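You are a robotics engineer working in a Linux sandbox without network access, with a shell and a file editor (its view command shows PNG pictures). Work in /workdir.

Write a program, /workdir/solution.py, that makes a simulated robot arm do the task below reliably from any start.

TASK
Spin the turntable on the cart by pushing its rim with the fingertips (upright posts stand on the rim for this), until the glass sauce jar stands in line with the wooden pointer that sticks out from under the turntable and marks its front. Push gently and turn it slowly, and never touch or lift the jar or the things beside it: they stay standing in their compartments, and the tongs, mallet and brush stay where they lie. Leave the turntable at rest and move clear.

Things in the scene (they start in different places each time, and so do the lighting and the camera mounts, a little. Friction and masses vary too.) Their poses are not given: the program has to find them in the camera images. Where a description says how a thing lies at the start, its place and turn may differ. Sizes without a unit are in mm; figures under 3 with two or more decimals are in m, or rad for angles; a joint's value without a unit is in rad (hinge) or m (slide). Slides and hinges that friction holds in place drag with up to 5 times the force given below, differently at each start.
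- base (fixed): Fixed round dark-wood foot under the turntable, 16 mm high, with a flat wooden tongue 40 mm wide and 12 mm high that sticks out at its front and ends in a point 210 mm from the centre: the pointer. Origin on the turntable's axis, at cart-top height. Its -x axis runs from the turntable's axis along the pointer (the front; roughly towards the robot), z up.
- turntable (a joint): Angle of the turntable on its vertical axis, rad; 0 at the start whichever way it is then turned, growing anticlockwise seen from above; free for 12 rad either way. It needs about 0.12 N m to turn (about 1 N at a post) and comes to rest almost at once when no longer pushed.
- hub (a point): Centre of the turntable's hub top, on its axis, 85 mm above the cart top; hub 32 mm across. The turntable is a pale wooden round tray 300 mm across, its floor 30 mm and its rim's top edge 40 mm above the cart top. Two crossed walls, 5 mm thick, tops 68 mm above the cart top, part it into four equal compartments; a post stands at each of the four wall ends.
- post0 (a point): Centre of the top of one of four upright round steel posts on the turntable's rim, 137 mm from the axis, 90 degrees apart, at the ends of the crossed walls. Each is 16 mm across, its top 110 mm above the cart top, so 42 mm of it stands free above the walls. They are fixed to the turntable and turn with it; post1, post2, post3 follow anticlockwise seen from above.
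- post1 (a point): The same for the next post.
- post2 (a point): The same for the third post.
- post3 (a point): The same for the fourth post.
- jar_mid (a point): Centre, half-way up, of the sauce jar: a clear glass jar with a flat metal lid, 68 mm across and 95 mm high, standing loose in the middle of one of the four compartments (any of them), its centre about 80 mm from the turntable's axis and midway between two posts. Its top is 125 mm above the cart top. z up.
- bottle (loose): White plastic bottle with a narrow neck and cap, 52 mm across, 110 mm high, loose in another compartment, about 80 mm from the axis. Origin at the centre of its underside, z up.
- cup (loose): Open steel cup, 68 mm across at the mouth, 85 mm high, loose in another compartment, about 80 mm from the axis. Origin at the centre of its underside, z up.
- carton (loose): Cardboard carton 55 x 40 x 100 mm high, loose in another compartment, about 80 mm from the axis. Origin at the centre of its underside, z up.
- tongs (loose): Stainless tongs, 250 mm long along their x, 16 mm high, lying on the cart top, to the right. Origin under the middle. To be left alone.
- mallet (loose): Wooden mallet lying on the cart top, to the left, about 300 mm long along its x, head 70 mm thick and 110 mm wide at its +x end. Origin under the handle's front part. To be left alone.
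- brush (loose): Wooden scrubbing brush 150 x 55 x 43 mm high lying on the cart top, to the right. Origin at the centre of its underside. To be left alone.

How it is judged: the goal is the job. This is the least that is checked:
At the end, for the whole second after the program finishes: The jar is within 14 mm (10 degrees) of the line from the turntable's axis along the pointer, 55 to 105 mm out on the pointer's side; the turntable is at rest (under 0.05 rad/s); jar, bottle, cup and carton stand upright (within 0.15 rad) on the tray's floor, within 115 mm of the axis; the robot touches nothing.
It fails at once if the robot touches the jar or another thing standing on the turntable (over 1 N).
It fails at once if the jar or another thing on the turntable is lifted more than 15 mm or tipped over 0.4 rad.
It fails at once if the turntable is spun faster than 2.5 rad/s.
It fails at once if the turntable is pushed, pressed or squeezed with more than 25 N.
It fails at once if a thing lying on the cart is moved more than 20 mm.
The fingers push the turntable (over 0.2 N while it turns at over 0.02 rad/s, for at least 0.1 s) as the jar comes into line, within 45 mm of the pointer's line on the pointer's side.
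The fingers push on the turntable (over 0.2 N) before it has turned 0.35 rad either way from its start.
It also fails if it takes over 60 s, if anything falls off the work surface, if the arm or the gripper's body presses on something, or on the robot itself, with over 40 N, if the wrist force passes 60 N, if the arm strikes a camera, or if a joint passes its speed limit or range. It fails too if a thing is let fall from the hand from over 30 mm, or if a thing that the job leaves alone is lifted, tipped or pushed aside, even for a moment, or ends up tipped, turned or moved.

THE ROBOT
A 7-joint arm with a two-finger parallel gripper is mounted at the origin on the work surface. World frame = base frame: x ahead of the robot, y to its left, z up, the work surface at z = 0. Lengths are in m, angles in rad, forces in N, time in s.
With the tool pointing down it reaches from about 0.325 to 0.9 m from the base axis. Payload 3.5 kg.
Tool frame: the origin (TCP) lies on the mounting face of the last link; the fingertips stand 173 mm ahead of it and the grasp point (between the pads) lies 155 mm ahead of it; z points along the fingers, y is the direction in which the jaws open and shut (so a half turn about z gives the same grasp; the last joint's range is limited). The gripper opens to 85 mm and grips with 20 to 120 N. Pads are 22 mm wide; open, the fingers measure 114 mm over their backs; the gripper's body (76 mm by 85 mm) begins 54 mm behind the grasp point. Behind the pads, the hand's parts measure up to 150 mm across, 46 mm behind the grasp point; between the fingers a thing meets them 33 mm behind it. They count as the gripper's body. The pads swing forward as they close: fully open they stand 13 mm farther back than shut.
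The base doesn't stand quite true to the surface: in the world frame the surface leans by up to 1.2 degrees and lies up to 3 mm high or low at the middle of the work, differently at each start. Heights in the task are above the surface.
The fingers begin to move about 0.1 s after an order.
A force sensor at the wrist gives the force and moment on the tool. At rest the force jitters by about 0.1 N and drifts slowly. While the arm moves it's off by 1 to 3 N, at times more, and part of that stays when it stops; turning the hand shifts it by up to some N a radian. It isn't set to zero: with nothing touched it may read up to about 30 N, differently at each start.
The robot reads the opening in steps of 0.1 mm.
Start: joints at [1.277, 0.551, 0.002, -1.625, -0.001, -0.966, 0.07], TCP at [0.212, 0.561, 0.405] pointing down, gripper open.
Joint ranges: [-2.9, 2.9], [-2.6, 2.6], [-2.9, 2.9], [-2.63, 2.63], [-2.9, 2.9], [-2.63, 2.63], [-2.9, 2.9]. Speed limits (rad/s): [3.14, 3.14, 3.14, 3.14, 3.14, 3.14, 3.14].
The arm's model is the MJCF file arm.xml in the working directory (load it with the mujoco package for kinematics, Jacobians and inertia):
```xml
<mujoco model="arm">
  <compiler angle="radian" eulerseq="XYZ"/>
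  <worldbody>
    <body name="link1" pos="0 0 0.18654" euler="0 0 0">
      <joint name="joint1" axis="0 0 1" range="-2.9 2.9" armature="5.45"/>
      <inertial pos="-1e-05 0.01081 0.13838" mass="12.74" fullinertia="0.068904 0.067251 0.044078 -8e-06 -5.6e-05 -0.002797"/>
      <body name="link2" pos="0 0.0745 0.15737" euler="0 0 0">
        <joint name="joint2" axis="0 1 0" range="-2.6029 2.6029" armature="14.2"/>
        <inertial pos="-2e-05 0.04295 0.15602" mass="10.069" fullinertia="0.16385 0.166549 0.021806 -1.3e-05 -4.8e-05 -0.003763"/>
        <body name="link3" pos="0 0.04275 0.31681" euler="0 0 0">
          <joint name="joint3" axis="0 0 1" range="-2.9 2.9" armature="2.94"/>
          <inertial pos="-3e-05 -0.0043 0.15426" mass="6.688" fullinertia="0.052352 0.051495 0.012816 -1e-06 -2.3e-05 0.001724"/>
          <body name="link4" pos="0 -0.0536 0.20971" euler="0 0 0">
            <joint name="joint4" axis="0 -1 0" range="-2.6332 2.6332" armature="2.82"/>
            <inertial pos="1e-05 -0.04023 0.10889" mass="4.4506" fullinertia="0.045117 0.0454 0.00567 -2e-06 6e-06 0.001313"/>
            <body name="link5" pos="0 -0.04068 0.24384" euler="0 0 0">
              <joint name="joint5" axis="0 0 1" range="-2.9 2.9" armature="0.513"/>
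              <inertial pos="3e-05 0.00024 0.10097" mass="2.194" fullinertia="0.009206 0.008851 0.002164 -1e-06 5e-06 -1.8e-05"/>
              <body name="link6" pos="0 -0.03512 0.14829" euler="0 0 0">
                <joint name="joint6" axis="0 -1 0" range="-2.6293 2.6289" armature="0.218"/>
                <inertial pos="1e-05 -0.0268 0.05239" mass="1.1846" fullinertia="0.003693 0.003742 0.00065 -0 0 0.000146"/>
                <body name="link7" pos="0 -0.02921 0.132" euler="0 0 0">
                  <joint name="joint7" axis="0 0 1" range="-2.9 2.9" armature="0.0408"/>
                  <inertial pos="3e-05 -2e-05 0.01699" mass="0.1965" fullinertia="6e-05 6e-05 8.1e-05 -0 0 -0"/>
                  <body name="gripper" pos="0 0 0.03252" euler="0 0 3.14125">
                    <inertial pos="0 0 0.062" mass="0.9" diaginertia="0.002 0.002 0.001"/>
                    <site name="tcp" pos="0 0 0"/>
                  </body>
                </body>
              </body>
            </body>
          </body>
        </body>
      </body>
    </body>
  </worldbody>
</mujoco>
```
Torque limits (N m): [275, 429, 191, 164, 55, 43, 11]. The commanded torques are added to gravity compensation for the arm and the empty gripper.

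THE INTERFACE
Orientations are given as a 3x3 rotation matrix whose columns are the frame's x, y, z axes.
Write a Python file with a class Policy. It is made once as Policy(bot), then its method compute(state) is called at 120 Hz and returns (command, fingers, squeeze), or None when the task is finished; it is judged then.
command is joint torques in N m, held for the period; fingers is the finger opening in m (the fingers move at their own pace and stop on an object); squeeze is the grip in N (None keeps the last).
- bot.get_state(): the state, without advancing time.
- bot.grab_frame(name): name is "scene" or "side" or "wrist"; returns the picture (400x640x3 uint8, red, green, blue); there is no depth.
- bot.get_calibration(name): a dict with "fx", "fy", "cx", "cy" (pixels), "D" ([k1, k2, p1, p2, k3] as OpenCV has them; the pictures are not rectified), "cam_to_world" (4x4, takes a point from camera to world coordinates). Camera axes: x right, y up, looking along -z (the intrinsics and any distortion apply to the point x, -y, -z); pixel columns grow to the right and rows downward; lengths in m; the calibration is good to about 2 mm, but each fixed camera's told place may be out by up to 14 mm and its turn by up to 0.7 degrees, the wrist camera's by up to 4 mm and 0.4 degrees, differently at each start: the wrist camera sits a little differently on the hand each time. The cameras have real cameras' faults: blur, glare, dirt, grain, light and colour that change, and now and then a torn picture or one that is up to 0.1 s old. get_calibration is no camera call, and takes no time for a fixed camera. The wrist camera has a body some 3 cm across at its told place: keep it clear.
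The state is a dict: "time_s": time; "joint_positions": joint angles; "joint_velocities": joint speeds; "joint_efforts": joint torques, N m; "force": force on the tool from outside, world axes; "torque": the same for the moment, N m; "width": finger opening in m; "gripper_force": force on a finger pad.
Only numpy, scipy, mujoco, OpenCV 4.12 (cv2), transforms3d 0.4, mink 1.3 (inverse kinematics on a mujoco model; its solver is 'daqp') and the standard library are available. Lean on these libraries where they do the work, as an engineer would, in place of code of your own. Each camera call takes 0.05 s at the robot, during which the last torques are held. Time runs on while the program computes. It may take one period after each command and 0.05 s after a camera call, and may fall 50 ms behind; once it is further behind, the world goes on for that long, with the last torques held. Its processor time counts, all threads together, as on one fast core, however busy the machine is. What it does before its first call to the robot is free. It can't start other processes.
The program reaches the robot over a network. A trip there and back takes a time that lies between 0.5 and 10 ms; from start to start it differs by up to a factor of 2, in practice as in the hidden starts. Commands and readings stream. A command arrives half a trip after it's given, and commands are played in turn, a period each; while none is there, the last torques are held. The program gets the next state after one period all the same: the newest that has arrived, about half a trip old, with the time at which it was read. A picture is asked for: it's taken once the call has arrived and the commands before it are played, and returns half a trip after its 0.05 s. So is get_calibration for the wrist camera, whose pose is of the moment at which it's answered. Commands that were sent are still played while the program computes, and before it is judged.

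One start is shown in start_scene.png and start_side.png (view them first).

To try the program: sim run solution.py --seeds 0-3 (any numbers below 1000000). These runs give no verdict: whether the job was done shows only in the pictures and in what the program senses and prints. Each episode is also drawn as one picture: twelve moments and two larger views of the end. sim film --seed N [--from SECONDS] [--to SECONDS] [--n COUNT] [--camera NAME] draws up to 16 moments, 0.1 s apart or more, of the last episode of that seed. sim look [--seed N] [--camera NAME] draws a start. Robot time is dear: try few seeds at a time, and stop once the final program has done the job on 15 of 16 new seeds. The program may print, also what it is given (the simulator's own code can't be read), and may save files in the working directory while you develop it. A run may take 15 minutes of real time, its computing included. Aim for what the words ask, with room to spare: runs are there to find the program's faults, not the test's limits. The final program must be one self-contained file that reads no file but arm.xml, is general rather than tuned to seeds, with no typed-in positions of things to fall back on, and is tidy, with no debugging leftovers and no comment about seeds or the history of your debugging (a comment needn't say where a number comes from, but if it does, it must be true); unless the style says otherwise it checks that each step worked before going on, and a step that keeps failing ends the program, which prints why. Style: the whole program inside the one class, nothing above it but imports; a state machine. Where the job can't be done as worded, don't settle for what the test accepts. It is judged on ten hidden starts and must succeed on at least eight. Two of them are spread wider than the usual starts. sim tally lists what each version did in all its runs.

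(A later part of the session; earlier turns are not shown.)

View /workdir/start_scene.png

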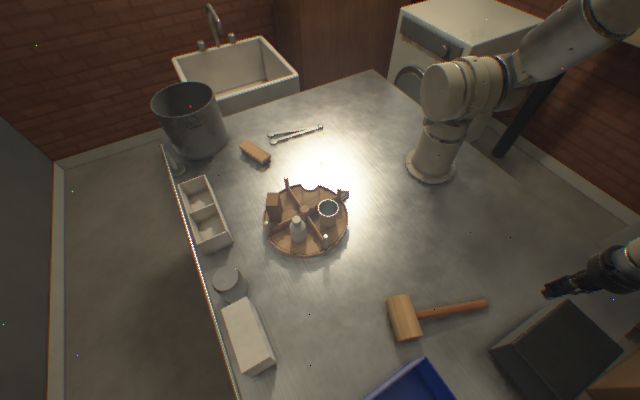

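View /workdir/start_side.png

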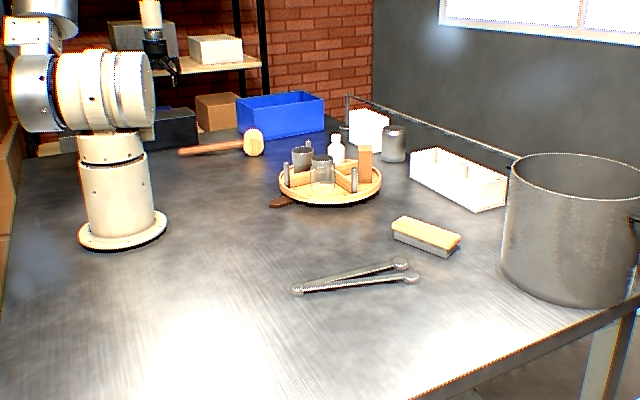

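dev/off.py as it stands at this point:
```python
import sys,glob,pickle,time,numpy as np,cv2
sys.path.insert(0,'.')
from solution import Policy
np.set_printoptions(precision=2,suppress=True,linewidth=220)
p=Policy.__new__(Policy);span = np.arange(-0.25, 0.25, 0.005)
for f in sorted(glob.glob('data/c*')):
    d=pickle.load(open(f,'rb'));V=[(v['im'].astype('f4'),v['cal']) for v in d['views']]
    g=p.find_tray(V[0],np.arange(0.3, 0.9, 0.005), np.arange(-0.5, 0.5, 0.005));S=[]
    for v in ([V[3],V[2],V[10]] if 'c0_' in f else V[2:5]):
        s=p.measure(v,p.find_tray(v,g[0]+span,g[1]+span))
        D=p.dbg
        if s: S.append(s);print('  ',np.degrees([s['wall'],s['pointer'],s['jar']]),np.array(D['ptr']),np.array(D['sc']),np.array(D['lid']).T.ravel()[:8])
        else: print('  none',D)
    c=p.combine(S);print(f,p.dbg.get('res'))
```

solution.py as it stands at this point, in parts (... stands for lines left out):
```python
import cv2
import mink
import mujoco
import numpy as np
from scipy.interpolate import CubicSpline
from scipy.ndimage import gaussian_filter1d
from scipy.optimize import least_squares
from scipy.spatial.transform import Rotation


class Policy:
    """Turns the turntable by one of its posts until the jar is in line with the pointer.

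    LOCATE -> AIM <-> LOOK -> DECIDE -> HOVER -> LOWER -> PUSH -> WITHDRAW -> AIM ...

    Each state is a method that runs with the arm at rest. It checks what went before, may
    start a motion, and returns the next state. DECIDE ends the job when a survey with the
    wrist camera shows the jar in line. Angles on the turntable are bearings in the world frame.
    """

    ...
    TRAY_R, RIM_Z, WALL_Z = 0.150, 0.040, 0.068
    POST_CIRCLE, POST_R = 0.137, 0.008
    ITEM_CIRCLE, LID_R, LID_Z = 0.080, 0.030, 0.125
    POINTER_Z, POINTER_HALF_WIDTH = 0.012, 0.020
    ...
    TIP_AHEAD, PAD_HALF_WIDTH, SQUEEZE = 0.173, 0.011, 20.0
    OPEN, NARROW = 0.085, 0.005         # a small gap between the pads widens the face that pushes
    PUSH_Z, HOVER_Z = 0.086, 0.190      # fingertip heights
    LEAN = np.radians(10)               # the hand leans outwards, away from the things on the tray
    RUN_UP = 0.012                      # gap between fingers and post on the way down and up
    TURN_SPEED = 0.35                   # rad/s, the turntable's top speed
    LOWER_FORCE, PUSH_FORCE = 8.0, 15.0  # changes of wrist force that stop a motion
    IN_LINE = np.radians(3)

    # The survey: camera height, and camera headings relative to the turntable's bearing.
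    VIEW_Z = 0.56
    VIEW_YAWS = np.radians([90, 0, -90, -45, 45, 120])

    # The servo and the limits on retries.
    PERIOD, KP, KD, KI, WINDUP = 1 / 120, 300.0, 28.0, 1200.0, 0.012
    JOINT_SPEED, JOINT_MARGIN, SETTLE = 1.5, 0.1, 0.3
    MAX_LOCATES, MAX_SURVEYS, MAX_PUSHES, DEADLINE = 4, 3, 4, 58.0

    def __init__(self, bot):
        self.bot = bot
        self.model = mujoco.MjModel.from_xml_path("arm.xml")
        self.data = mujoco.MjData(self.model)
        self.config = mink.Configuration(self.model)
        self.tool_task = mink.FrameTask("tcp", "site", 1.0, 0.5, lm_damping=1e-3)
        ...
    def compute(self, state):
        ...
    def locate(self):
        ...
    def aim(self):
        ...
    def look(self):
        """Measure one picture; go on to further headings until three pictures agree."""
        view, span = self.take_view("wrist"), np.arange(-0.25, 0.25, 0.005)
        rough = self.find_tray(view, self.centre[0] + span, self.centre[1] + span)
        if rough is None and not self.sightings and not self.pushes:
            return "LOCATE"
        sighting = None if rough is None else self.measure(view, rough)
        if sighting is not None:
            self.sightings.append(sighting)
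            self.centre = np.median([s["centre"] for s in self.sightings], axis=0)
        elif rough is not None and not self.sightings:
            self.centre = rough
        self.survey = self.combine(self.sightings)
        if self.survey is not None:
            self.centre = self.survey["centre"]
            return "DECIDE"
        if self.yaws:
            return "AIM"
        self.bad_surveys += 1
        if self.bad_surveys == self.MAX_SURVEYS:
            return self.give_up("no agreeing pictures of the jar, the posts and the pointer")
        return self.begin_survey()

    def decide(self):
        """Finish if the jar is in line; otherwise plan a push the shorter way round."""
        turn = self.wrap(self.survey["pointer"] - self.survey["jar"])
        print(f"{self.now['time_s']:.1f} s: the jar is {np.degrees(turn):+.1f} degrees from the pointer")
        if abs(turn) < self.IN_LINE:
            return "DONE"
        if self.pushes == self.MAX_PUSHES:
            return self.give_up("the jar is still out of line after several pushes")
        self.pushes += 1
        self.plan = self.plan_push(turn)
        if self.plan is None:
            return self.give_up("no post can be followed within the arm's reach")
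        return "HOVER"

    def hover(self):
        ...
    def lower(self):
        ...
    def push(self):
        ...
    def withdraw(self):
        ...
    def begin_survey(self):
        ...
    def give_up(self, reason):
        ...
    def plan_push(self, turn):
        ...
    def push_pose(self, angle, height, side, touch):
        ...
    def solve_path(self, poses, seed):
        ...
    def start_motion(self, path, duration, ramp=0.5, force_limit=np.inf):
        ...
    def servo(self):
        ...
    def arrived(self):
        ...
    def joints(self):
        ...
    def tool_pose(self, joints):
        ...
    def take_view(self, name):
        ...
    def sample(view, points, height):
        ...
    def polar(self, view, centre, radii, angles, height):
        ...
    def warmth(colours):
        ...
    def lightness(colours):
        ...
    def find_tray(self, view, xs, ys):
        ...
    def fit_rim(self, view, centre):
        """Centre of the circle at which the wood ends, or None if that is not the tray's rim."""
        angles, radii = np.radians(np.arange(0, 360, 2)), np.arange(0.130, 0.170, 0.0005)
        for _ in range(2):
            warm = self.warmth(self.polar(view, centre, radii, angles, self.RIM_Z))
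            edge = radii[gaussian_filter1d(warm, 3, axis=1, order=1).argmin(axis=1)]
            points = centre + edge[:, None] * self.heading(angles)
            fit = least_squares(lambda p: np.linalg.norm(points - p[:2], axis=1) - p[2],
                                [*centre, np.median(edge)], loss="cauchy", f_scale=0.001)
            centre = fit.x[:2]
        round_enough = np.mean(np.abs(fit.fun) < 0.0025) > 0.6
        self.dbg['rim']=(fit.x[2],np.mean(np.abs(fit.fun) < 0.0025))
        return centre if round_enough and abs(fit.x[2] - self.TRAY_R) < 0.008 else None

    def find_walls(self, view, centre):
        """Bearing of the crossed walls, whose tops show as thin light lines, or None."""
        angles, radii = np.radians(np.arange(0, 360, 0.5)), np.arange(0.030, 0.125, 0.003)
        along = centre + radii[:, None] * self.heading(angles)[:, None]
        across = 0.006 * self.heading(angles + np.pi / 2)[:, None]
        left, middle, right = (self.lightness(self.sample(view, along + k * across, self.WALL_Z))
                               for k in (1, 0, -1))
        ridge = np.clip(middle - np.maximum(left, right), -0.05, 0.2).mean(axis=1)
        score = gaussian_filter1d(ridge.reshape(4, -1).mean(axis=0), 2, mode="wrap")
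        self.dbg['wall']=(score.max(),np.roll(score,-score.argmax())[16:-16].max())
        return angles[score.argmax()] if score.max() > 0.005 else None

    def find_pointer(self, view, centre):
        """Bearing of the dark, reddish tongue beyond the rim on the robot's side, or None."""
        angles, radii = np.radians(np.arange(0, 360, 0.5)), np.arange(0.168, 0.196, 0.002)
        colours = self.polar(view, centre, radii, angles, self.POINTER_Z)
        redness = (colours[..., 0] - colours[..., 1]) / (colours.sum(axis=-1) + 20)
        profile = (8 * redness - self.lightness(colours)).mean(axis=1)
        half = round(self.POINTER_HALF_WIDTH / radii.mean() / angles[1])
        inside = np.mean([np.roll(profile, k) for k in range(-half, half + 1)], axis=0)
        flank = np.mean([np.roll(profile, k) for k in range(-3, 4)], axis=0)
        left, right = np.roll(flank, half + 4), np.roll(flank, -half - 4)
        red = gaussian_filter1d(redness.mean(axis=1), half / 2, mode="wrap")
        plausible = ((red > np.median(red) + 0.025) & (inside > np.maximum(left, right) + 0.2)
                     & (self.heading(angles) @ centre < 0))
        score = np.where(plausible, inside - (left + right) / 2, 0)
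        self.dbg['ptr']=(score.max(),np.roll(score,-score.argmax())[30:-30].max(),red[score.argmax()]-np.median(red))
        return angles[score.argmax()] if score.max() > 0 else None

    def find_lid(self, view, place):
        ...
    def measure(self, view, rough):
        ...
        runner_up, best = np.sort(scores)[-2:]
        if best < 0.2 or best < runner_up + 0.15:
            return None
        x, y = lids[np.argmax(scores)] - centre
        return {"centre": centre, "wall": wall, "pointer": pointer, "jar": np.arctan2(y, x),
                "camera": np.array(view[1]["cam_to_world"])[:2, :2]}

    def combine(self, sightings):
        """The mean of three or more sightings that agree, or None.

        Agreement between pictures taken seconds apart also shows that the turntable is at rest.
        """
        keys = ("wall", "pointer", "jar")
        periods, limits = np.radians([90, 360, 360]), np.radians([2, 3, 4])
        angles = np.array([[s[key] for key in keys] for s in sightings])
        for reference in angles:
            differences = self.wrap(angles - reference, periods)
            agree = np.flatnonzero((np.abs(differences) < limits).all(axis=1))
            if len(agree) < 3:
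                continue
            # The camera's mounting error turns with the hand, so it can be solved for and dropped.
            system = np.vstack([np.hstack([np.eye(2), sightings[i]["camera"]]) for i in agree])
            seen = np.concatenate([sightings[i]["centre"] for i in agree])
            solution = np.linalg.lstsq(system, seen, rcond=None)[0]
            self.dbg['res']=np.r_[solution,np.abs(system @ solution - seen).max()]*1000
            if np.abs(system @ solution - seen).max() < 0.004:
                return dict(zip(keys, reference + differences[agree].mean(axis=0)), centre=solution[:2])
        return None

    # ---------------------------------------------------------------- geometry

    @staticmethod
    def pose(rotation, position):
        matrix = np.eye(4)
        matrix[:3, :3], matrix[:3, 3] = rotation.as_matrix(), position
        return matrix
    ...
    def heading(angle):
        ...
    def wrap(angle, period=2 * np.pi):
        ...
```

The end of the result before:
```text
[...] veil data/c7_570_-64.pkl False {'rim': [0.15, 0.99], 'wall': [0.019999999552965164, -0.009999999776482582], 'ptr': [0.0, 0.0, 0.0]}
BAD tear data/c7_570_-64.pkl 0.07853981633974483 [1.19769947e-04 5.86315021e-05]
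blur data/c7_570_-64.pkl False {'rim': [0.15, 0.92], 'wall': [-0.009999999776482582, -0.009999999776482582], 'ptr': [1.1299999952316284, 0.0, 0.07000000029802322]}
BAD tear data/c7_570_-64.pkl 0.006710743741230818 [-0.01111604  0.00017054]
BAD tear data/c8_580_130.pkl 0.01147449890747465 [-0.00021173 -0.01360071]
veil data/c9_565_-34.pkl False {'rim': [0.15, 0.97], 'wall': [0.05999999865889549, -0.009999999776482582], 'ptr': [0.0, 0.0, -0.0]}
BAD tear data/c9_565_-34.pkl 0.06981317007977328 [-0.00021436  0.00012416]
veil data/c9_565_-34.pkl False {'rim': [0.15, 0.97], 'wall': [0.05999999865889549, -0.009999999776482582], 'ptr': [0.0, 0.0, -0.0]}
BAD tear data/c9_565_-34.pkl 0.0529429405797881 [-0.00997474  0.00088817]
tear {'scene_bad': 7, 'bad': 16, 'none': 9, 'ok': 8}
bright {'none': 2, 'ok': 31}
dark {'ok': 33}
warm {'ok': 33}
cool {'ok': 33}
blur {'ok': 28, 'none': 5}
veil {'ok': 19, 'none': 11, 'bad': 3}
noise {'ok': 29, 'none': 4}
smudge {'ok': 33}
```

```bash
cd /workdir; python - <<'E'
s=open('solution.py').read()
def R(a,b):
    global s
    assert s.count(a)==1,a
    s=s.replace(a,b)
R("import cv2\n","from itertools import combinations\n\nimport cv2\n")
R("import gaussian_filter1d","import gaussian_filter, gaussian_filter1d")
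R("gaussian_filter1d(warm, 3, axis=1, order=1)",'gaussian_filter(warm, (1, 3), order=(0, 1), mode=("wrap", "nearest"))')
R('''            edge = radii[gaussian_filter(warm, (1, 3), order=(0, 1), mode=("wrap", "nearest")).argmin(axis=1)]
''','''            slope = gaussian_filter(warm, (1, 3), order=(0, 1), mode=("wrap", "nearest"))
            edge = radii[slope.argmin(axis=1)]
''')
R('''        ridge = np.clip(middle - np.maximum(left, right), -0.05, 0.2).mean(axis=1)
''','''        ridge = (np.clip(middle - np.maximum(left, right), -0.05, 0.2)
                 + 0.5 * np.clip(middle - (left + right) / 2, -0.2, 0.2)).mean(axis=1)
''')
R("score.max() > 0.005","score.max() > 0.015")
a=s.index("        plausible = ");b=s.index("        self.dbg['ptr']")
s=s[:a]+'''        plausible = (inside > np.maximum(left, right) + 0.1) & (self.heading(angles) @ centre < 0)
        weight = np.where(red > np.median(red) + 0.02, 1.0, 0.4)
        score = plausible * weight * (inside - (left + right) / 2)
'''+s[b:]
R("if score.max() > 0 else","if score.max() > 0.08 else")
a=s.index("    def combine(");b=s.index("    # ---------------------------------------------------------------- geometry")
s=s[:a]+'''    def combine(self, sightings):
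        """The mean of three sightings that agree, or None.

        Agreement between pictures taken seconds apart also shows that the turntable is at rest.
        """
        keys = ("wall", "pointer", "jar")
        periods, limits = np.radians([90, 360, 360]), np.radians([2, 3, 4])
        for trio in combinations(sightings, 3):
            angles = np.array([[s[key] for key in keys] for s in trio])
            differences = self.wrap(angles - angles[0], periods)
            # The camera's mounting error turns with the hand, so it can be solved for and dropped.
            system = np.vstack([np.hstack([np.eye(2), s["camera"]]) for s in trio])
            seen = np.concatenate([s["centre"] for s in trio])
            solution = np.linalg.lstsq(system, seen, rcond=None)[0]
            misfit, mounting = np.abs(system @ solution - seen).max(), np.linalg.norm(solution[2:])
            self.dbg['res']=np.r_[solution,misfit]*1000
            if np.all(np.ptp(differences, axis=0) < limits) and misfit < 0.0015 and mounting < 0.012:
                return dict(zip(keys, angles[0] + differences.mean(axis=0)), centre=solution[:2])
        return None

'''+s[b:]
open('solution.py','w').write(s)
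E
python dev/off.py | cut -c1-60; python dev/stress.py | grep -v 'tear data'
cat > dev/mk.py <<'E'
s=open('solution.py').read()
s=s.replace('class Policy:','class Base:')
s+='''
import pickle,time
class Policy(Base):
    def __init__(s,bot):
        s.dbg={};s.V=[];s.L=[];super().__init__(bot);s.pk=0;s.pe=0;s.last=None
        np.set_printoptions(precision=2,suppress=True,linewidth=200)
    def take_view(s,n):
        v=super().take_view(n);s.V.append(dict(name=n,im=v[0].astype('u1'),cal=v[1]));return v
    def measure(s,v,r):
        m=super().measure(v,r)
        if m is None:print('  no sighting',s.dbg)
        return m
    def compute(s,st):
        prev=s.state;idle=s.motion is None
        tip=np.array([0,0,.173,1])
        if not idle:
            m=s.motion;t=min(m['time'],m['duration']);f=np.linalg.norm(st['force']-m['force'])
            a=s.tool_pose(np.array(st['joint_positions']))@tip;e=a-s.tool_pose(m['curve'](t))@tip
            s.pk=max(s.pk,f);s.pe=max(s.pe,np.linalg.norm(e));s.L.append(np.r_[st['time_s'],list(s.states).index(prev),a[:3],e[:3],st['force']-m['force']])
        r=super().compute(st)
        if idle:
            if prev in('PUSH','WITHDRAW'):print('  %.1f %s dF %.1f err %.1f mm'%(st['time_s'],prev,s.pk,s.pe*1000))
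            if prev=='DECIDE':print('  c',s.centre*1000,np.degrees([s.survey[k] for k in('wall','pointer','jar')]),'views',len(s.sightings))
            s.pk=s.pe=0
        if r is None:pickle.dump(dict(views=s.V,log=s.L),open('data/r_%d_%d.pkl'%tuple(np.round(s.centre*1000)),'wb'))
        return r
'''
open('dev/trace.py','w').write(s)
E
python dev/mk.py; sim run dev/trace.py --seeds 2-3
```

```text
   [  82.    163.5  -141.55] [ 1.27 -0.    0.08] [-0.68 -0.5
   [  82.    163.5  -140.98] [ 1.47 -0.    0.09] [-0.7  -0.4
   [  82.    163.5  -141.99] [ 1.34 -0.    0.09] [-0.76 -0.2
data/c0_560_0.pkl [567.42   0.3   -0.94  -2.58   0.22]
   [ 25.5 190.  -18.6] [ 1.09 -0.    0.08] [-1.06 -0.89 -0.6
   [ 25.5 190.  -18.6] [ 1.2  -0.    0.09] [-1.61 -1.06 -0.8
   [ 25.5 190.  -17.9] [ 1.17 -0.    0.09] [-1.14 -0.96 -0.9
data/c10_580_5.pkl [588.79  -5.98   2.12   1.92   0.19]
   [ 59.   166.   103.83] [ 0.96 -0.    0.08] [-1.38 -0.67 -
   [ 59.   166.   103.14] [ 1.15 -0.    0.1 ] [-1.27 -0.72 -
   [ 59.   166.   103.14] [ 1.   -0.    0.08] [-1.51 -0.65 -
data/c1_570_20.pkl [577.67   0.76   1.71  -2.19   0.16]
   [ 12.   196.   149.88] [ 1.23 -0.    0.1 ] [-2.05 -1.31 -
   [ 12.   196.   149.88] [1.23 0.1  0.1 ] [-1.73 -1.05 -1.0
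   [ 12.   196.   149.88] [1.28 0.48 0.1 ] [-1.84 -1.34 -1.0
data/c2_575_60.pkl [565.43  52.73  -3.16  -1.95   0.04]
   [ 79.5  182.5   35.09] [1.49 0.04 0.12] [-1.52 -0.76 -0.7
   [ 79.5 182.5  34.5] [1.64 0.05 0.13] [-1.67 -0.73 -0.65  
   [ 79.5 182.   34.5] [ 1.55 -0.    0.12] [-1.44 -0.66 -0.5
data/c3_560_-144.pkl [ 554.13 -161.09   -1.14   -0.71    0.2
   [ 63.5  166.   -73.64] [ 1.5 -0.   0.1] [-1.31 -1.25 -1.0
   [ 63.5  166.   -72.43] [ 1.35 -0.    0.08] [-1.47 -1.13 -
   [ 63.5  166.   -73.85] [1.52 0.12 0.1 ] [-1.32 -1.23 -1.0
data/c4_560_-39.pkl [569.18 -42.53  -0.18   0.7    0.61]
   [ 65.5  172.5  -73.08] [1.73 0.14 0.12] [-2.42 -1.79 -0.9
   [ 65.5  172.5  -73.08] [ 1.77 -0.    0.13] [-1.82 -1.39 -
   [ 65.   172.5  -73.56] [1.7  0.42 0.13] [-1.83 -1.73 -0.9
data/c5_570_170.pkl [565.63 172.45   0.89   3.74   0.22]
   [  3.   170.5   45.46] [2.08 0.04 0.15] [-2.24 -1.18 -1.0
   [  3.   170.5   44.96] [ 1.97 -0.    0.14] [-1.46 -0.89 -
   [  3.   170.5   44.96] [ 2.   -0.    0.15] [-2.33 -1.12 -
data/c6_530_125.pkl [543.42 116.66  -0.2   -1.76   0.12]
   [  79.5   176.5  -143.46] [1.26 0.09 0.07] [-0.95 -0.71 -
   [  79.5   176.5  -142.94] [ 1.03 -0.    0.05] [-1.31 -0.6
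   [  79.5   176.5  -143.46] [1.21 0.09 0.07] [-1.45 -0.83 -
data/c7_570_-64.pkl [561.34 -70.06   0.4   -1.42   0.11]
   [  5.   190.   -39.82] [ 1.34 -0.    0.11] [-1.14 -0.74 -
   [  4.5  190.   -39.85] [ 1.47 -0.    0.12] [-1.55 -0.77 -
   [  5.   190.   -39.82] [1.33 0.06 0.11] [-1.42 -0.83 -0.8
data/c8_580_130.pkl [562.09 133.21  -0.18  -1.26   0.06]
   [  1.   168.5  -43.39] [ 1.61 -0.    0.1 ] [-1.55 -1.12 -
   [  1.   168.   -43.94] [1.61 0.16 0.1 ] [-1.61 -0.93 -0.8
   [  1.   168.5  -44.47] [ 1.74 -0.    0.11] [-1.5  -1.04 -
data/c9_565_-34.pkl [569.38 -54.74  -3.58  -1.47   0.11]
bright data/c0_560_0.pkl False {'rim': [0.15, 0.89], 'wall': [0.17000000178813934, 0.0], 'ptr': [0.96, -0.0, 0.09], 'sc': [-0.59, 0.54, 0.86, 0.93]}
bright data/c0_560_0.pkl False {'rim': [0.15, 0.89], 'wall': [0.17000000178813934, 0.0], 'ptr': [1.02, -0.0, 0.1], 'sc': [-0.68, 0.7, 0.84, 0.91]}
BAD veil data/c3_560_-144.pkl 0.025817998139087805 [0.00128517 0.00287387]
BAD veil data/c3_560_-144.pkl 0.026414990785008197 [0.00167526 0.00286377]
BAD veil data/c3_560_-144.pkl 0.02641499078500864 [0.00119501 0.00282755]
tear {'scene_bad': 7, 'bad': 16, 'none': 9, 'ok': 8}
bright {'none': 2, 'ok': 31}
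dark {'ok': 33}
warm {'ok': 33}
cool {'ok': 33}
blur {'ok': 33}
veil {'ok': 30, 'bad': 3}
noise {'ok': 33}
smudge {'ok': 33}
seed 2: ran (29.38 s)
  peaks (forces smoothed over 0.04 s; joint_speed as a share of its limit): {'wrist_N': 4.11, 'joint_speed': 0.48}
  printed:
    8.6 s: the jar is +62.6 degrees from the pointer
      c [577.76   0.8 ] [ 59.   166.   103.42] views 3
      13.8 PUSH dF 1.6 err 0.2 mm
      18.6 WITHDRAW dF 5.4 err 3.8 mm
    28.1 s: the jar is -0.4 degrees from the pointer
      c [577.82   0.78] [ 31.5  166.   166.44] views 3
seed 3: ran (51.0 s)
  peaks (forces smoothed over 0.04 s; joint_speed as a share of its limit): {'wrist_N': 3.6, 'joint_speed': 0.48}
  printed:
    8.6 s: the jar is +147.9 degrees from the pointer
      c [ 554.5  -161.03] [ 79.83 182.5   34.64] views 3
      13.0 PUSH dF 1.6 err 1.1 mm
      22.1 WITHDRAW dF 5.1 err 2.2 mm
    32.0 s: the jar is +3.0 degrees from the pointer
      c [ 554.93 -160.2 ] [  48.    182.67 -180.34] views 3
      37.2 PUSH dF 2.1 err 0.2 mm
      39.1 WITHDRAW dF 3.6 err 3.3 mm
    49.7 s: the jar is -0.5 degrees from the pointer
      c [ 555.04 -159.44] [  52.    182.83 -176.63] views 3
seed 2 drawn, picture: /workdir/pics/film_14_2.png
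seed 3 drawn, picture: /workdir/pics/film_14_3.png
2 run
```

View /workdir/pics/film_14_3.png

```bash
cd /workdir; sim film --seed 3 --from 12 --to 24 --n 12 --camera wrist; sim film --seed 3 --from 12 --to 24 --n 6 --camera side; python - <<'E'
import pickle,glob,numpy as np
np.set_printoptions(precision=1,suppress=True,linewidth=200)
L=np.array(pickle.load(open(glob.glob('data/r_555*')[0],'rb'))['log'])
for l in L[(L[:,0]>12.5)&(L[:,0]<24.3)][::25]:print('%.2f'%l[0],l[2:5]*1000,l[5:8]*1000,l[8:])
E
```

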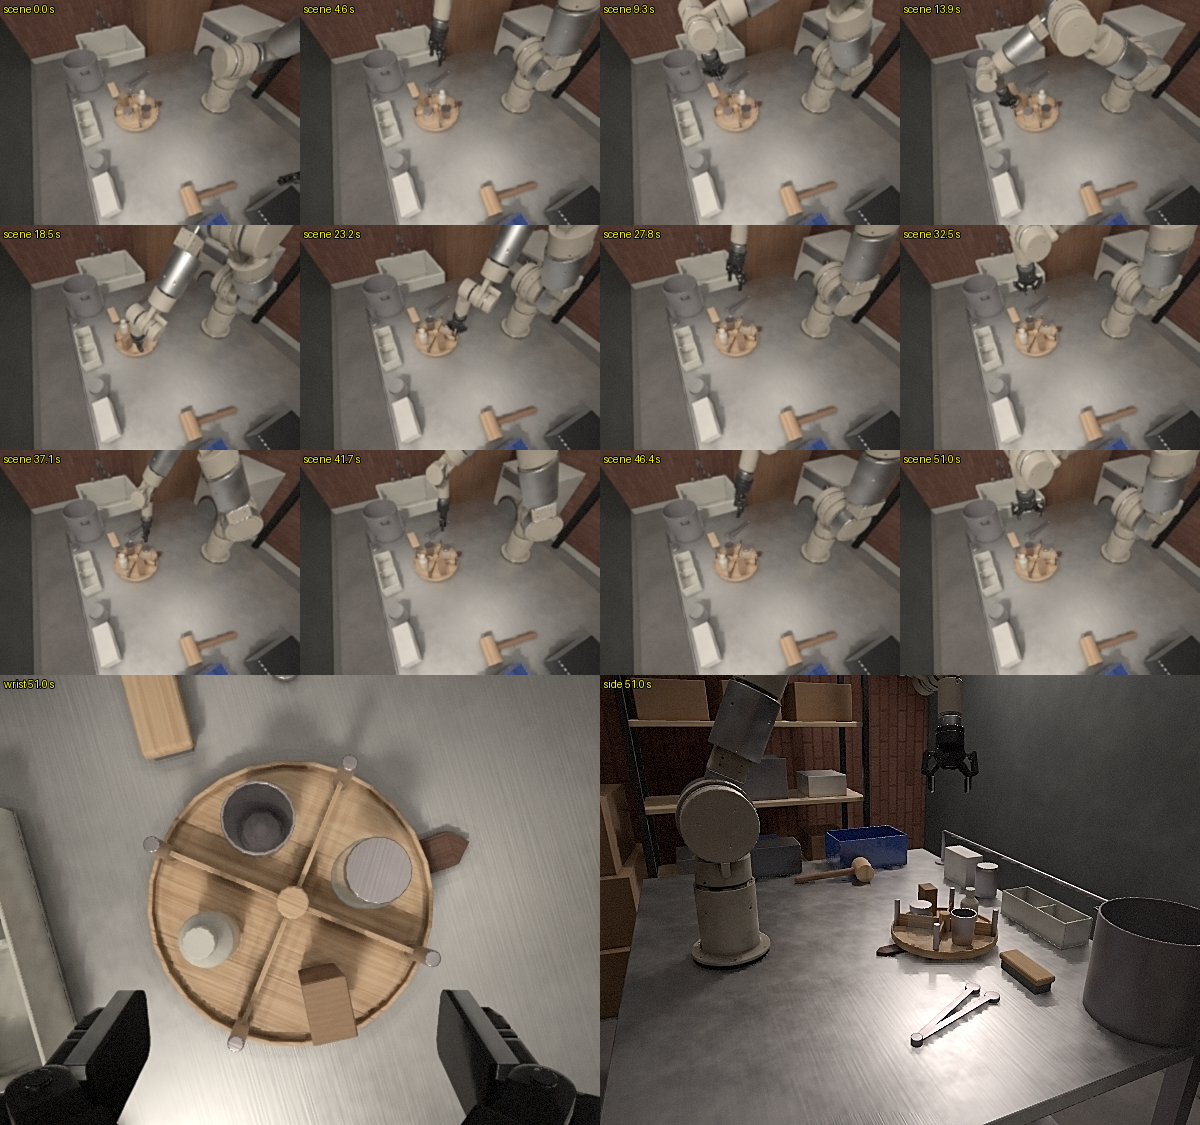

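```text
picture: /workdir/pics/part_0_3.png
picture: /workdir/pics/part_1_3.png
12.51 [ 680.5 -214.9   86.2] [ 0. -0. -0.] [-0.   0.2 -0.1]
12.72 [ 680.5 -214.9   86. ] [ 0. -0. -0.] [ 0.2  0.2 -0. ]
12.93 [ 680.5 -214.8   86. ] [ 0.1  0.1 -0. ] [ 0.2  0.1 -0.2]
13.14 [ 680.6 -214.6   85.9] [ 0.   0.1 -0.1] [ 0.1 -0.   0.2]
13.35 [ 681.  -213.    85.9] [-0.   0.5 -0.1] [ 0.1 -0.5  0.8]
13.56 [ 682.2 -209.1   85.7] [-0.1  1.1 -0.3] [-0.2 -0.4 -0.9]
13.77 [ 684.5 -204.    85.9] [ 0.   0.3 -0.1] [-0.5 -1.1  0.9]
13.97 [ 686.9 -198.4   86.1] [-0.1 -2.1  0.1] [-0.9 -2.9  0.4]
14.18 [ 689.4 -187.4   85.8] [ 0.3 -0.7 -0.2] [ 0.4 -2.6  2. ]
14.39 [ 691.1 -177.2   85.9] [ 0.5 -0.4 -0.1] [ 0.8 -2.8  2.3]
14.60 [ 692.1 -167.1   86. ] [ 0.7 -0.3 -0. ] [ 1.4 -3.4  1.9]
14.81 [ 692.3 -157.    86. ] [ 0.9 -0.2  0. ] [ 2.3 -2.9  2.1]
15.02 [ 691.6 -146.9   85.9] [ 0.8 -0.  -0.1] [ 2.  -3.2  0.9]
15.22 [ 690.1 -137.    85.8] [ 0.7  0.  -0.2] [ 2.3 -2.4  0.6]
15.43 [ 687.8 -127.1   85.8] [ 0.6  0.1 -0.2] [ 3.1 -1.9  0.3]
15.64 [ 684.5 -117.5   85.8] [-0.   0.1 -0.2] [ 4.2 -1.6 -0.1]
15.85 [ 680.9 -108.3   85.9] [-0.   0.  -0.1] [ 2.8 -1.8 -1.8]
16.06 [676.8 -99.2  86. ] [-0.  0. -0.] [ 2.2 -1.7 -1.9]
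16.27 [672.  -90.4  86. ] [ 0.1  0.1 -0. ] [ 3.7 -1.1 -0.5]
16.48 [666.7 -82.   86. ] [ 0.2  0.1 -0. ] [ 3.4 -1.2 -1.4]
16.68 [660.6 -74.1  86. ] [0.2 0.1 0. ] [ 3.9 -1.2 -1.2]
16.89 [654.  -66.6  86. ] [0.2 0.1 0. ] [ 3.3  0.3 -1.7]
17.10 [646.9 -59.6  86. ] [0.1 0.1 0. ] [ 4.   0.5 -0.4]
17.31 [639.1 -53.2  86. ] [0. 0. 0.] [ 4.1 -0.1 -1.4]
17.52 [631.  -47.3  86. ] [-0.  0.  0.] [ 3.8  0.8 -1.3]
17.73 [622.4 -42.1  86. ] [-0.1  0.  -0. ] [ 4.9  0.5 -0. ]
17.93 [613.5 -37.5  86. ] [-0.2 -0.  -0. ] [ 3.7  1.  -1.2]
18.14 [604.3 -33.6  86. ] [-0.2 -0.1 -0. ] [ 3.8 -0.7 -1.2]
18.35 [594.9 -30.3  86. ] [-0.2 -0.2 -0. ] [ 3.6  1.3 -1.2]
18.56 [585.2 -27.8  86. ] [-0.3 -0.2  0. ] [ 3.9  0.8 -1.8]
18.77 [575.4 -25.9  86. ] [-0.2 -0.2  0. ] [ 2.8  0.4 -1.6]
18.98 [565.5 -24.7  86. ] [-0.2 -0.2 -0. ] [ 3.3  0.4 -0.9]
19.18 [555.7 -24.3  86.1] [-0.1 -0.2  0.1] [ 2.7 -0.9 -1.7]
19.39 [545.7 -24.5  86. ] [-0.  -0.2  0.1] [ 3.6 -0.7 -2. ]
19.60 [535.7 -24.9  86.1] [-0.2  0.4  0.1] [ 3.6 -0.8 -0.5]
19.81 [526.  -26.3  86. ] [0.  0.7 0. ] [ 4.6 -0.4 -0.2]
20.02 [516.4 -28.8  85.9] [ 0.1  0.7 -0.2] [ 2.3  1.9 -1.5]
20.23 [506.8 -32.2  85.9] [-0.   0.4 -0.1] [ 2.5  2.6 -1.7]
20.43 [497.5 -36.2  85.9] [-0.   0.1 -0. ] [ 2.8  1.2 -1.8]
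20.64 [488.6 -40.8  86. ] [-0.1  0.1 -0. ] [ 2.5  1.8 -2. ]
20.85 [480.5 -45.8  86. ] [-0.1  0.1 -0.1] [ 2.5  1.7 -1.3]
21.06 [474.1 -50.3  86. ] [-0.1  0.1 -0.1] [ 1.8  2.1 -2.2]
21.27 [469.9 -53.5  86. ] [ 0.  0. -0.] [ 2.7  2.2 -2.2]
21.48 [467.8 -55.2  86.1] [ 0.1 -0.   0. ] [ 3.   1.9 -1.2]
21.68 [467.2 -55.6  86.1] [0.2 0.  0. ] [ 3.1  1.3 -1. ]
21.89 [467.1 -55.6  86. ] [0.2 0.  0. ] [ 3.3  1.1 -1. ]
22.11 [467.1 -55.6  86. ] [0.1 0.  0. ] [ 0.1 -0.1  0.5]
22.32 [467.1 -55.6  86. ] [-0.1 -0.2  0. ] [ 0.  -0.1  0.5]
22.52 [467.  -54.9  86.1] [-1.2 -0.7  0. ] [-2.6 -1.4  1.7]
22.73 [470.3 -51.6  87.2] [-0.4 -0.1 -0.1] [-2.5 -0.7  1.7]
22.94 [474.1 -47.6  94.7] [-0.2  0.  -0.4] [-2.5 -1.2  2.2]
23.15 [474.7 -47.4 117.5] [-0.3 -0.5  0. ] [-2.  -1.7  0.9]
23.36 [475.1 -46.9 151.4] [ 0.  -0.1  0.2] [-2.1 -1.7  1.8]
23.57 [474.9 -46.6 178.9] [-0.1  0.1 -0.1] [-2.1 -0.4  1.3]
23.77 [474.8 -46.6 189.2] [-0.3  0.2 -0.2] [-2.6 -0.9  1.8]
23.98 [474.9 -46.7 190. ] [-0.1  0.1 -0. ] [-2.7 -1.   1.4]
24.19 [474.9 -46.7 190. ] [-0.1  0.1  0. ] [-2.7 -0.8  1.4]
```

View /workdir/pics/part_0_3.png

View /workdir/pics/part_1_3.png

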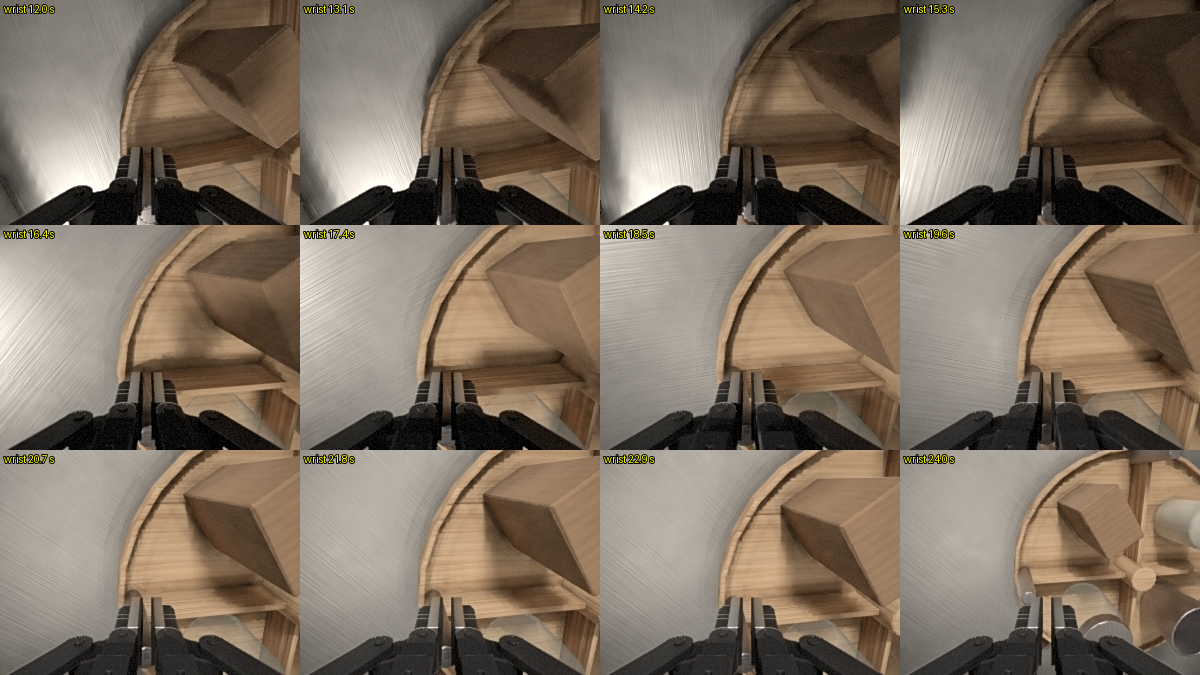

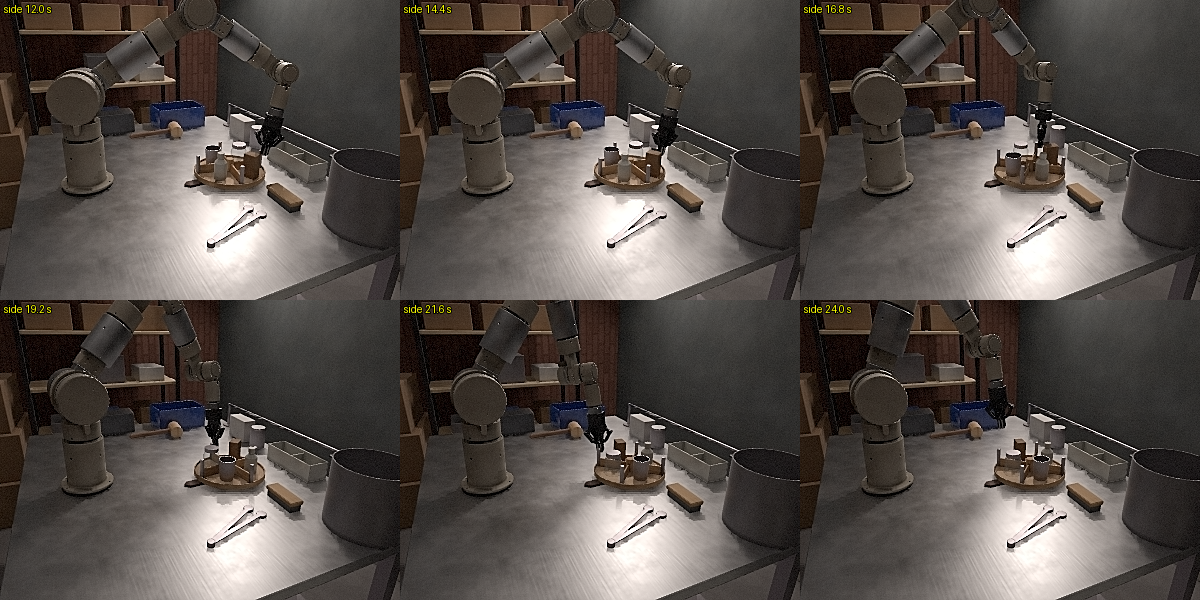

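```bash
cd /workdir; python - <<'E'
s=open('solution.py').read()
s=''.join(l for l in s.splitlines(True) if 'self.dbg' not in l)
def R(a,b):
    global s
    assert s.count(a)==1,a
    s=s.replace(a,b)
R("IN_LINE = np.radians(3)","IN_LINE = np.radians(4)")
R("[90, 0, -90, -45, 45, 120]","[90, 0, -90, -45, 45]")
R("SETTLE = 1.5, 0.1","SETTLE = 1.8, 0.1")
R('''the posts and the pointer")
        return self.begin_survey()''','''the posts and the pointer")
        return self.begin_survey() if self.sightings or self.pushes else "LOCATE"''')
R('''        self.pushes += 1
''','''        if self.now["time_s"] + self.PUSH_OVERHEAD + abs(turn) / self.TURN_SPEED > self.DEADLINE:
            return self.give_up("no time left for a push")
        self.pushes += 1
''')
R("    MAX_LOCATES, MAX_SURVEYS, MAX_PUSHES, DEADLINE = 4, 3, 4, 58.0\n","    MAX_LOCATES, MAX_SURVEYS, MAX_PUSHES = 4, 3, 3\n    DEADLINE, PUSH_OVERHEAD = 58.0, 10.0  # s; the overhead is for getting to a post and away again\n")
R("LOCATE -> AIM <-> LOOK -> DECIDE -> HOVER -> LOWER -> PUSH -> WITHDRAW -> AIM ...","LOCATE -> AIM <-> LOOK -> DECIDE -> HOVER -> LOWER -> PUSH -> WITHDRAW -> back to AIM")
open('solution.py','w').write(s)
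E
sed -i "s/,s.dbg)/)/" dev/mk.py
cat > dev/plan.py <<'E'
import sys,time,pickle,numpy as np
sys.path.insert(0,'.')
from solution import Policy
v=pickle.load(open('data/c0_560_0.pkl','rb'))['views'][2]
q0=np.array([1.277,0.551,0.002,-1.625,-0.001,-0.966,0.07])
class B:
    def get_state(s):return dict(joint_positions=q0,time_s=0,force=np.zeros(3))
    def get_calibration(s,n):return v['cal']
p=Policy(B());p.camera_to_tool=np.linalg.inv(v['cal']['cam_to_world'])@v['T'];rng=np.random.default_rng(0)
import mujoco
st=[];fail=0
def scan():
    lo,cam=9,9
    for t in np.linspace(0,p.motion['duration'],15):
        q=p.motion['curve'](t);T=p.tool_pose(q);lo=min(lo,(T@[0,0,.173,1])[2]);cam=min(cam,np.linalg.norm(p.config.data.xpos[3:]-[.758,.454,.849],axis=1).min())
    sp=abs(p.motion['curve'](np.linspace(0,p.motion['duration'],100),1)).max()
    return lo,cam,sp,abs(p.goal[[2,4]]).max()
for i in range(200):
    p.goal=q0;p.centre=np.array([rng.uniform(.46,.68),rng.uniform(-.28,.28)]);p.state=p.begin_survey();r=[]
    for k in range(rng.choice([3,5])):
        if p.aim()!='LOOK':fail+=1;print('aim',p.centre)
        r.append(scan())
    p.survey=dict(wall=rng.uniform(0,1.57));turn=rng.uniform(-np.pi,np.pi);t=time.time();p.plan=p.plan_push(turn);t=time.time()-t
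    if p.plan is None:fail+=1;print('plan',p.centre,turn);continue
    p.hover();r.append(scan());jump=abs(np.diff(p.plan['arc'],axis=0)).max();p.goal=p.plan['arc'][-1];p.plan['touching']=True;p.blocked=False
    if p.withdraw()!='AIM':fail+=1;print('w')
    for k in range(3):
        if p.aim()!='LOOK':fail+=1;print('aim2',p.centre)
        r.append(scan())
    r=np.array(r);st.append([r[:,0].min(),r[:,1].min(),r[:,2].max(),r[:,3].max(),t,jump])
print(fail,np.min(st,0).round(3),np.max(st,0).round(3))
E
python dev/plan.py; python dev/mk.py; sim run dev/trace.py --seeds 0,5,7,10 | grep -v drawn
```

```text
Giving up: no way up from the post
w
seed 0: ran (27.26 s)
  peaks (forces smoothed over 0.04 s; joint_speed as a share of its limit): {'wrist_N': 2.4, 'joint_speed': 0.57}
  printed:
    7.4 s: the jar is -55.0 degrees from the pointer
      c [567.4    0.28] [  82.    163.5  -141.51] views 3
      12.8 PUSH dF 2.1 err 0.3 mm
      17.3 WITHDRAW dF 4.0 err 2.1 mm
    26.0 s: the jar is +0.2 degrees from the pointer
      c [567.07   0.24] [ 27.5  164.   163.81] views 3
seed 5: ran (29.66 s)
  peaks (forces smoothed over 0.04 s; joint_speed as a share of its limit): {'wrist_N': 3.39, 'joint_speed': 0.57}
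  printed:
    7.4 s: the jar is -114.4 degrees from the pointer
      c [565.56 172.55] [ 65.17 172.17 -73.4 ] views 3
      12.7 PUSH dF 1.7 err 1.2 mm
      20.2 WITHDRAW dF 4.3 err 3.2 mm
    28.4 s: the jar is +0.2 degrees from the pointer
      c [565.79 172.67] [ 40.   172.33 172.11] views 3
seed 7: ran (30.24 s)
  peaks (forces smoothed over 0.04 s; joint_speed as a share of its limit): {'wrist_N': 4.29, 'joint_speed': 0.57}
  printed:
    7.5 s: the jar is +125.7 degrees from the pointer
      c [543.39 116.72] [  3.   170.83  45.13] views 3
      12.7 PUSH dF 1.5 err 0.3 mm
      20.7 WITHDRAW dF 5.9 err 3.6 mm
    28.9 s: the jar is -2.5 degrees from the pointer
      c [543.29 116.52] [ 39.5 171.  173.5] views 3
seed 10: ran (33.67 s)
  peaks (forces smoothed over 0.04 s; joint_speed as a share of its limit): {'wrist_N': 3.64, 'joint_speed': 0.57}
  printed:
    7.4 s: the jar is -147.7 degrees from the pointer
      c [569.04 -54.9 ] [  1.   168.5  -43.76] views 3
      14.2 PUSH dF 1.6 err 1.2 mm
      23.4 WITHDRAW dF 5.3 err 2.8 mm
    32.4 s: the jar is -0.8 degrees from the pointer
      c [569.34 -54.49] [ 33.5  168.5  169.32] views 3
4 run
Traceback (most recent call last):
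  File "/workdir/dev/plan.py", line 28, in <module>
    if p.aim()!='LOOK':fail+=1;print('aim2',p.centre)
       ~~~~~^^
  File "/workdir/solution.py", line 100, in aim
    offset = self.yaws.pop(0)
IndexError: pop from empty list
```

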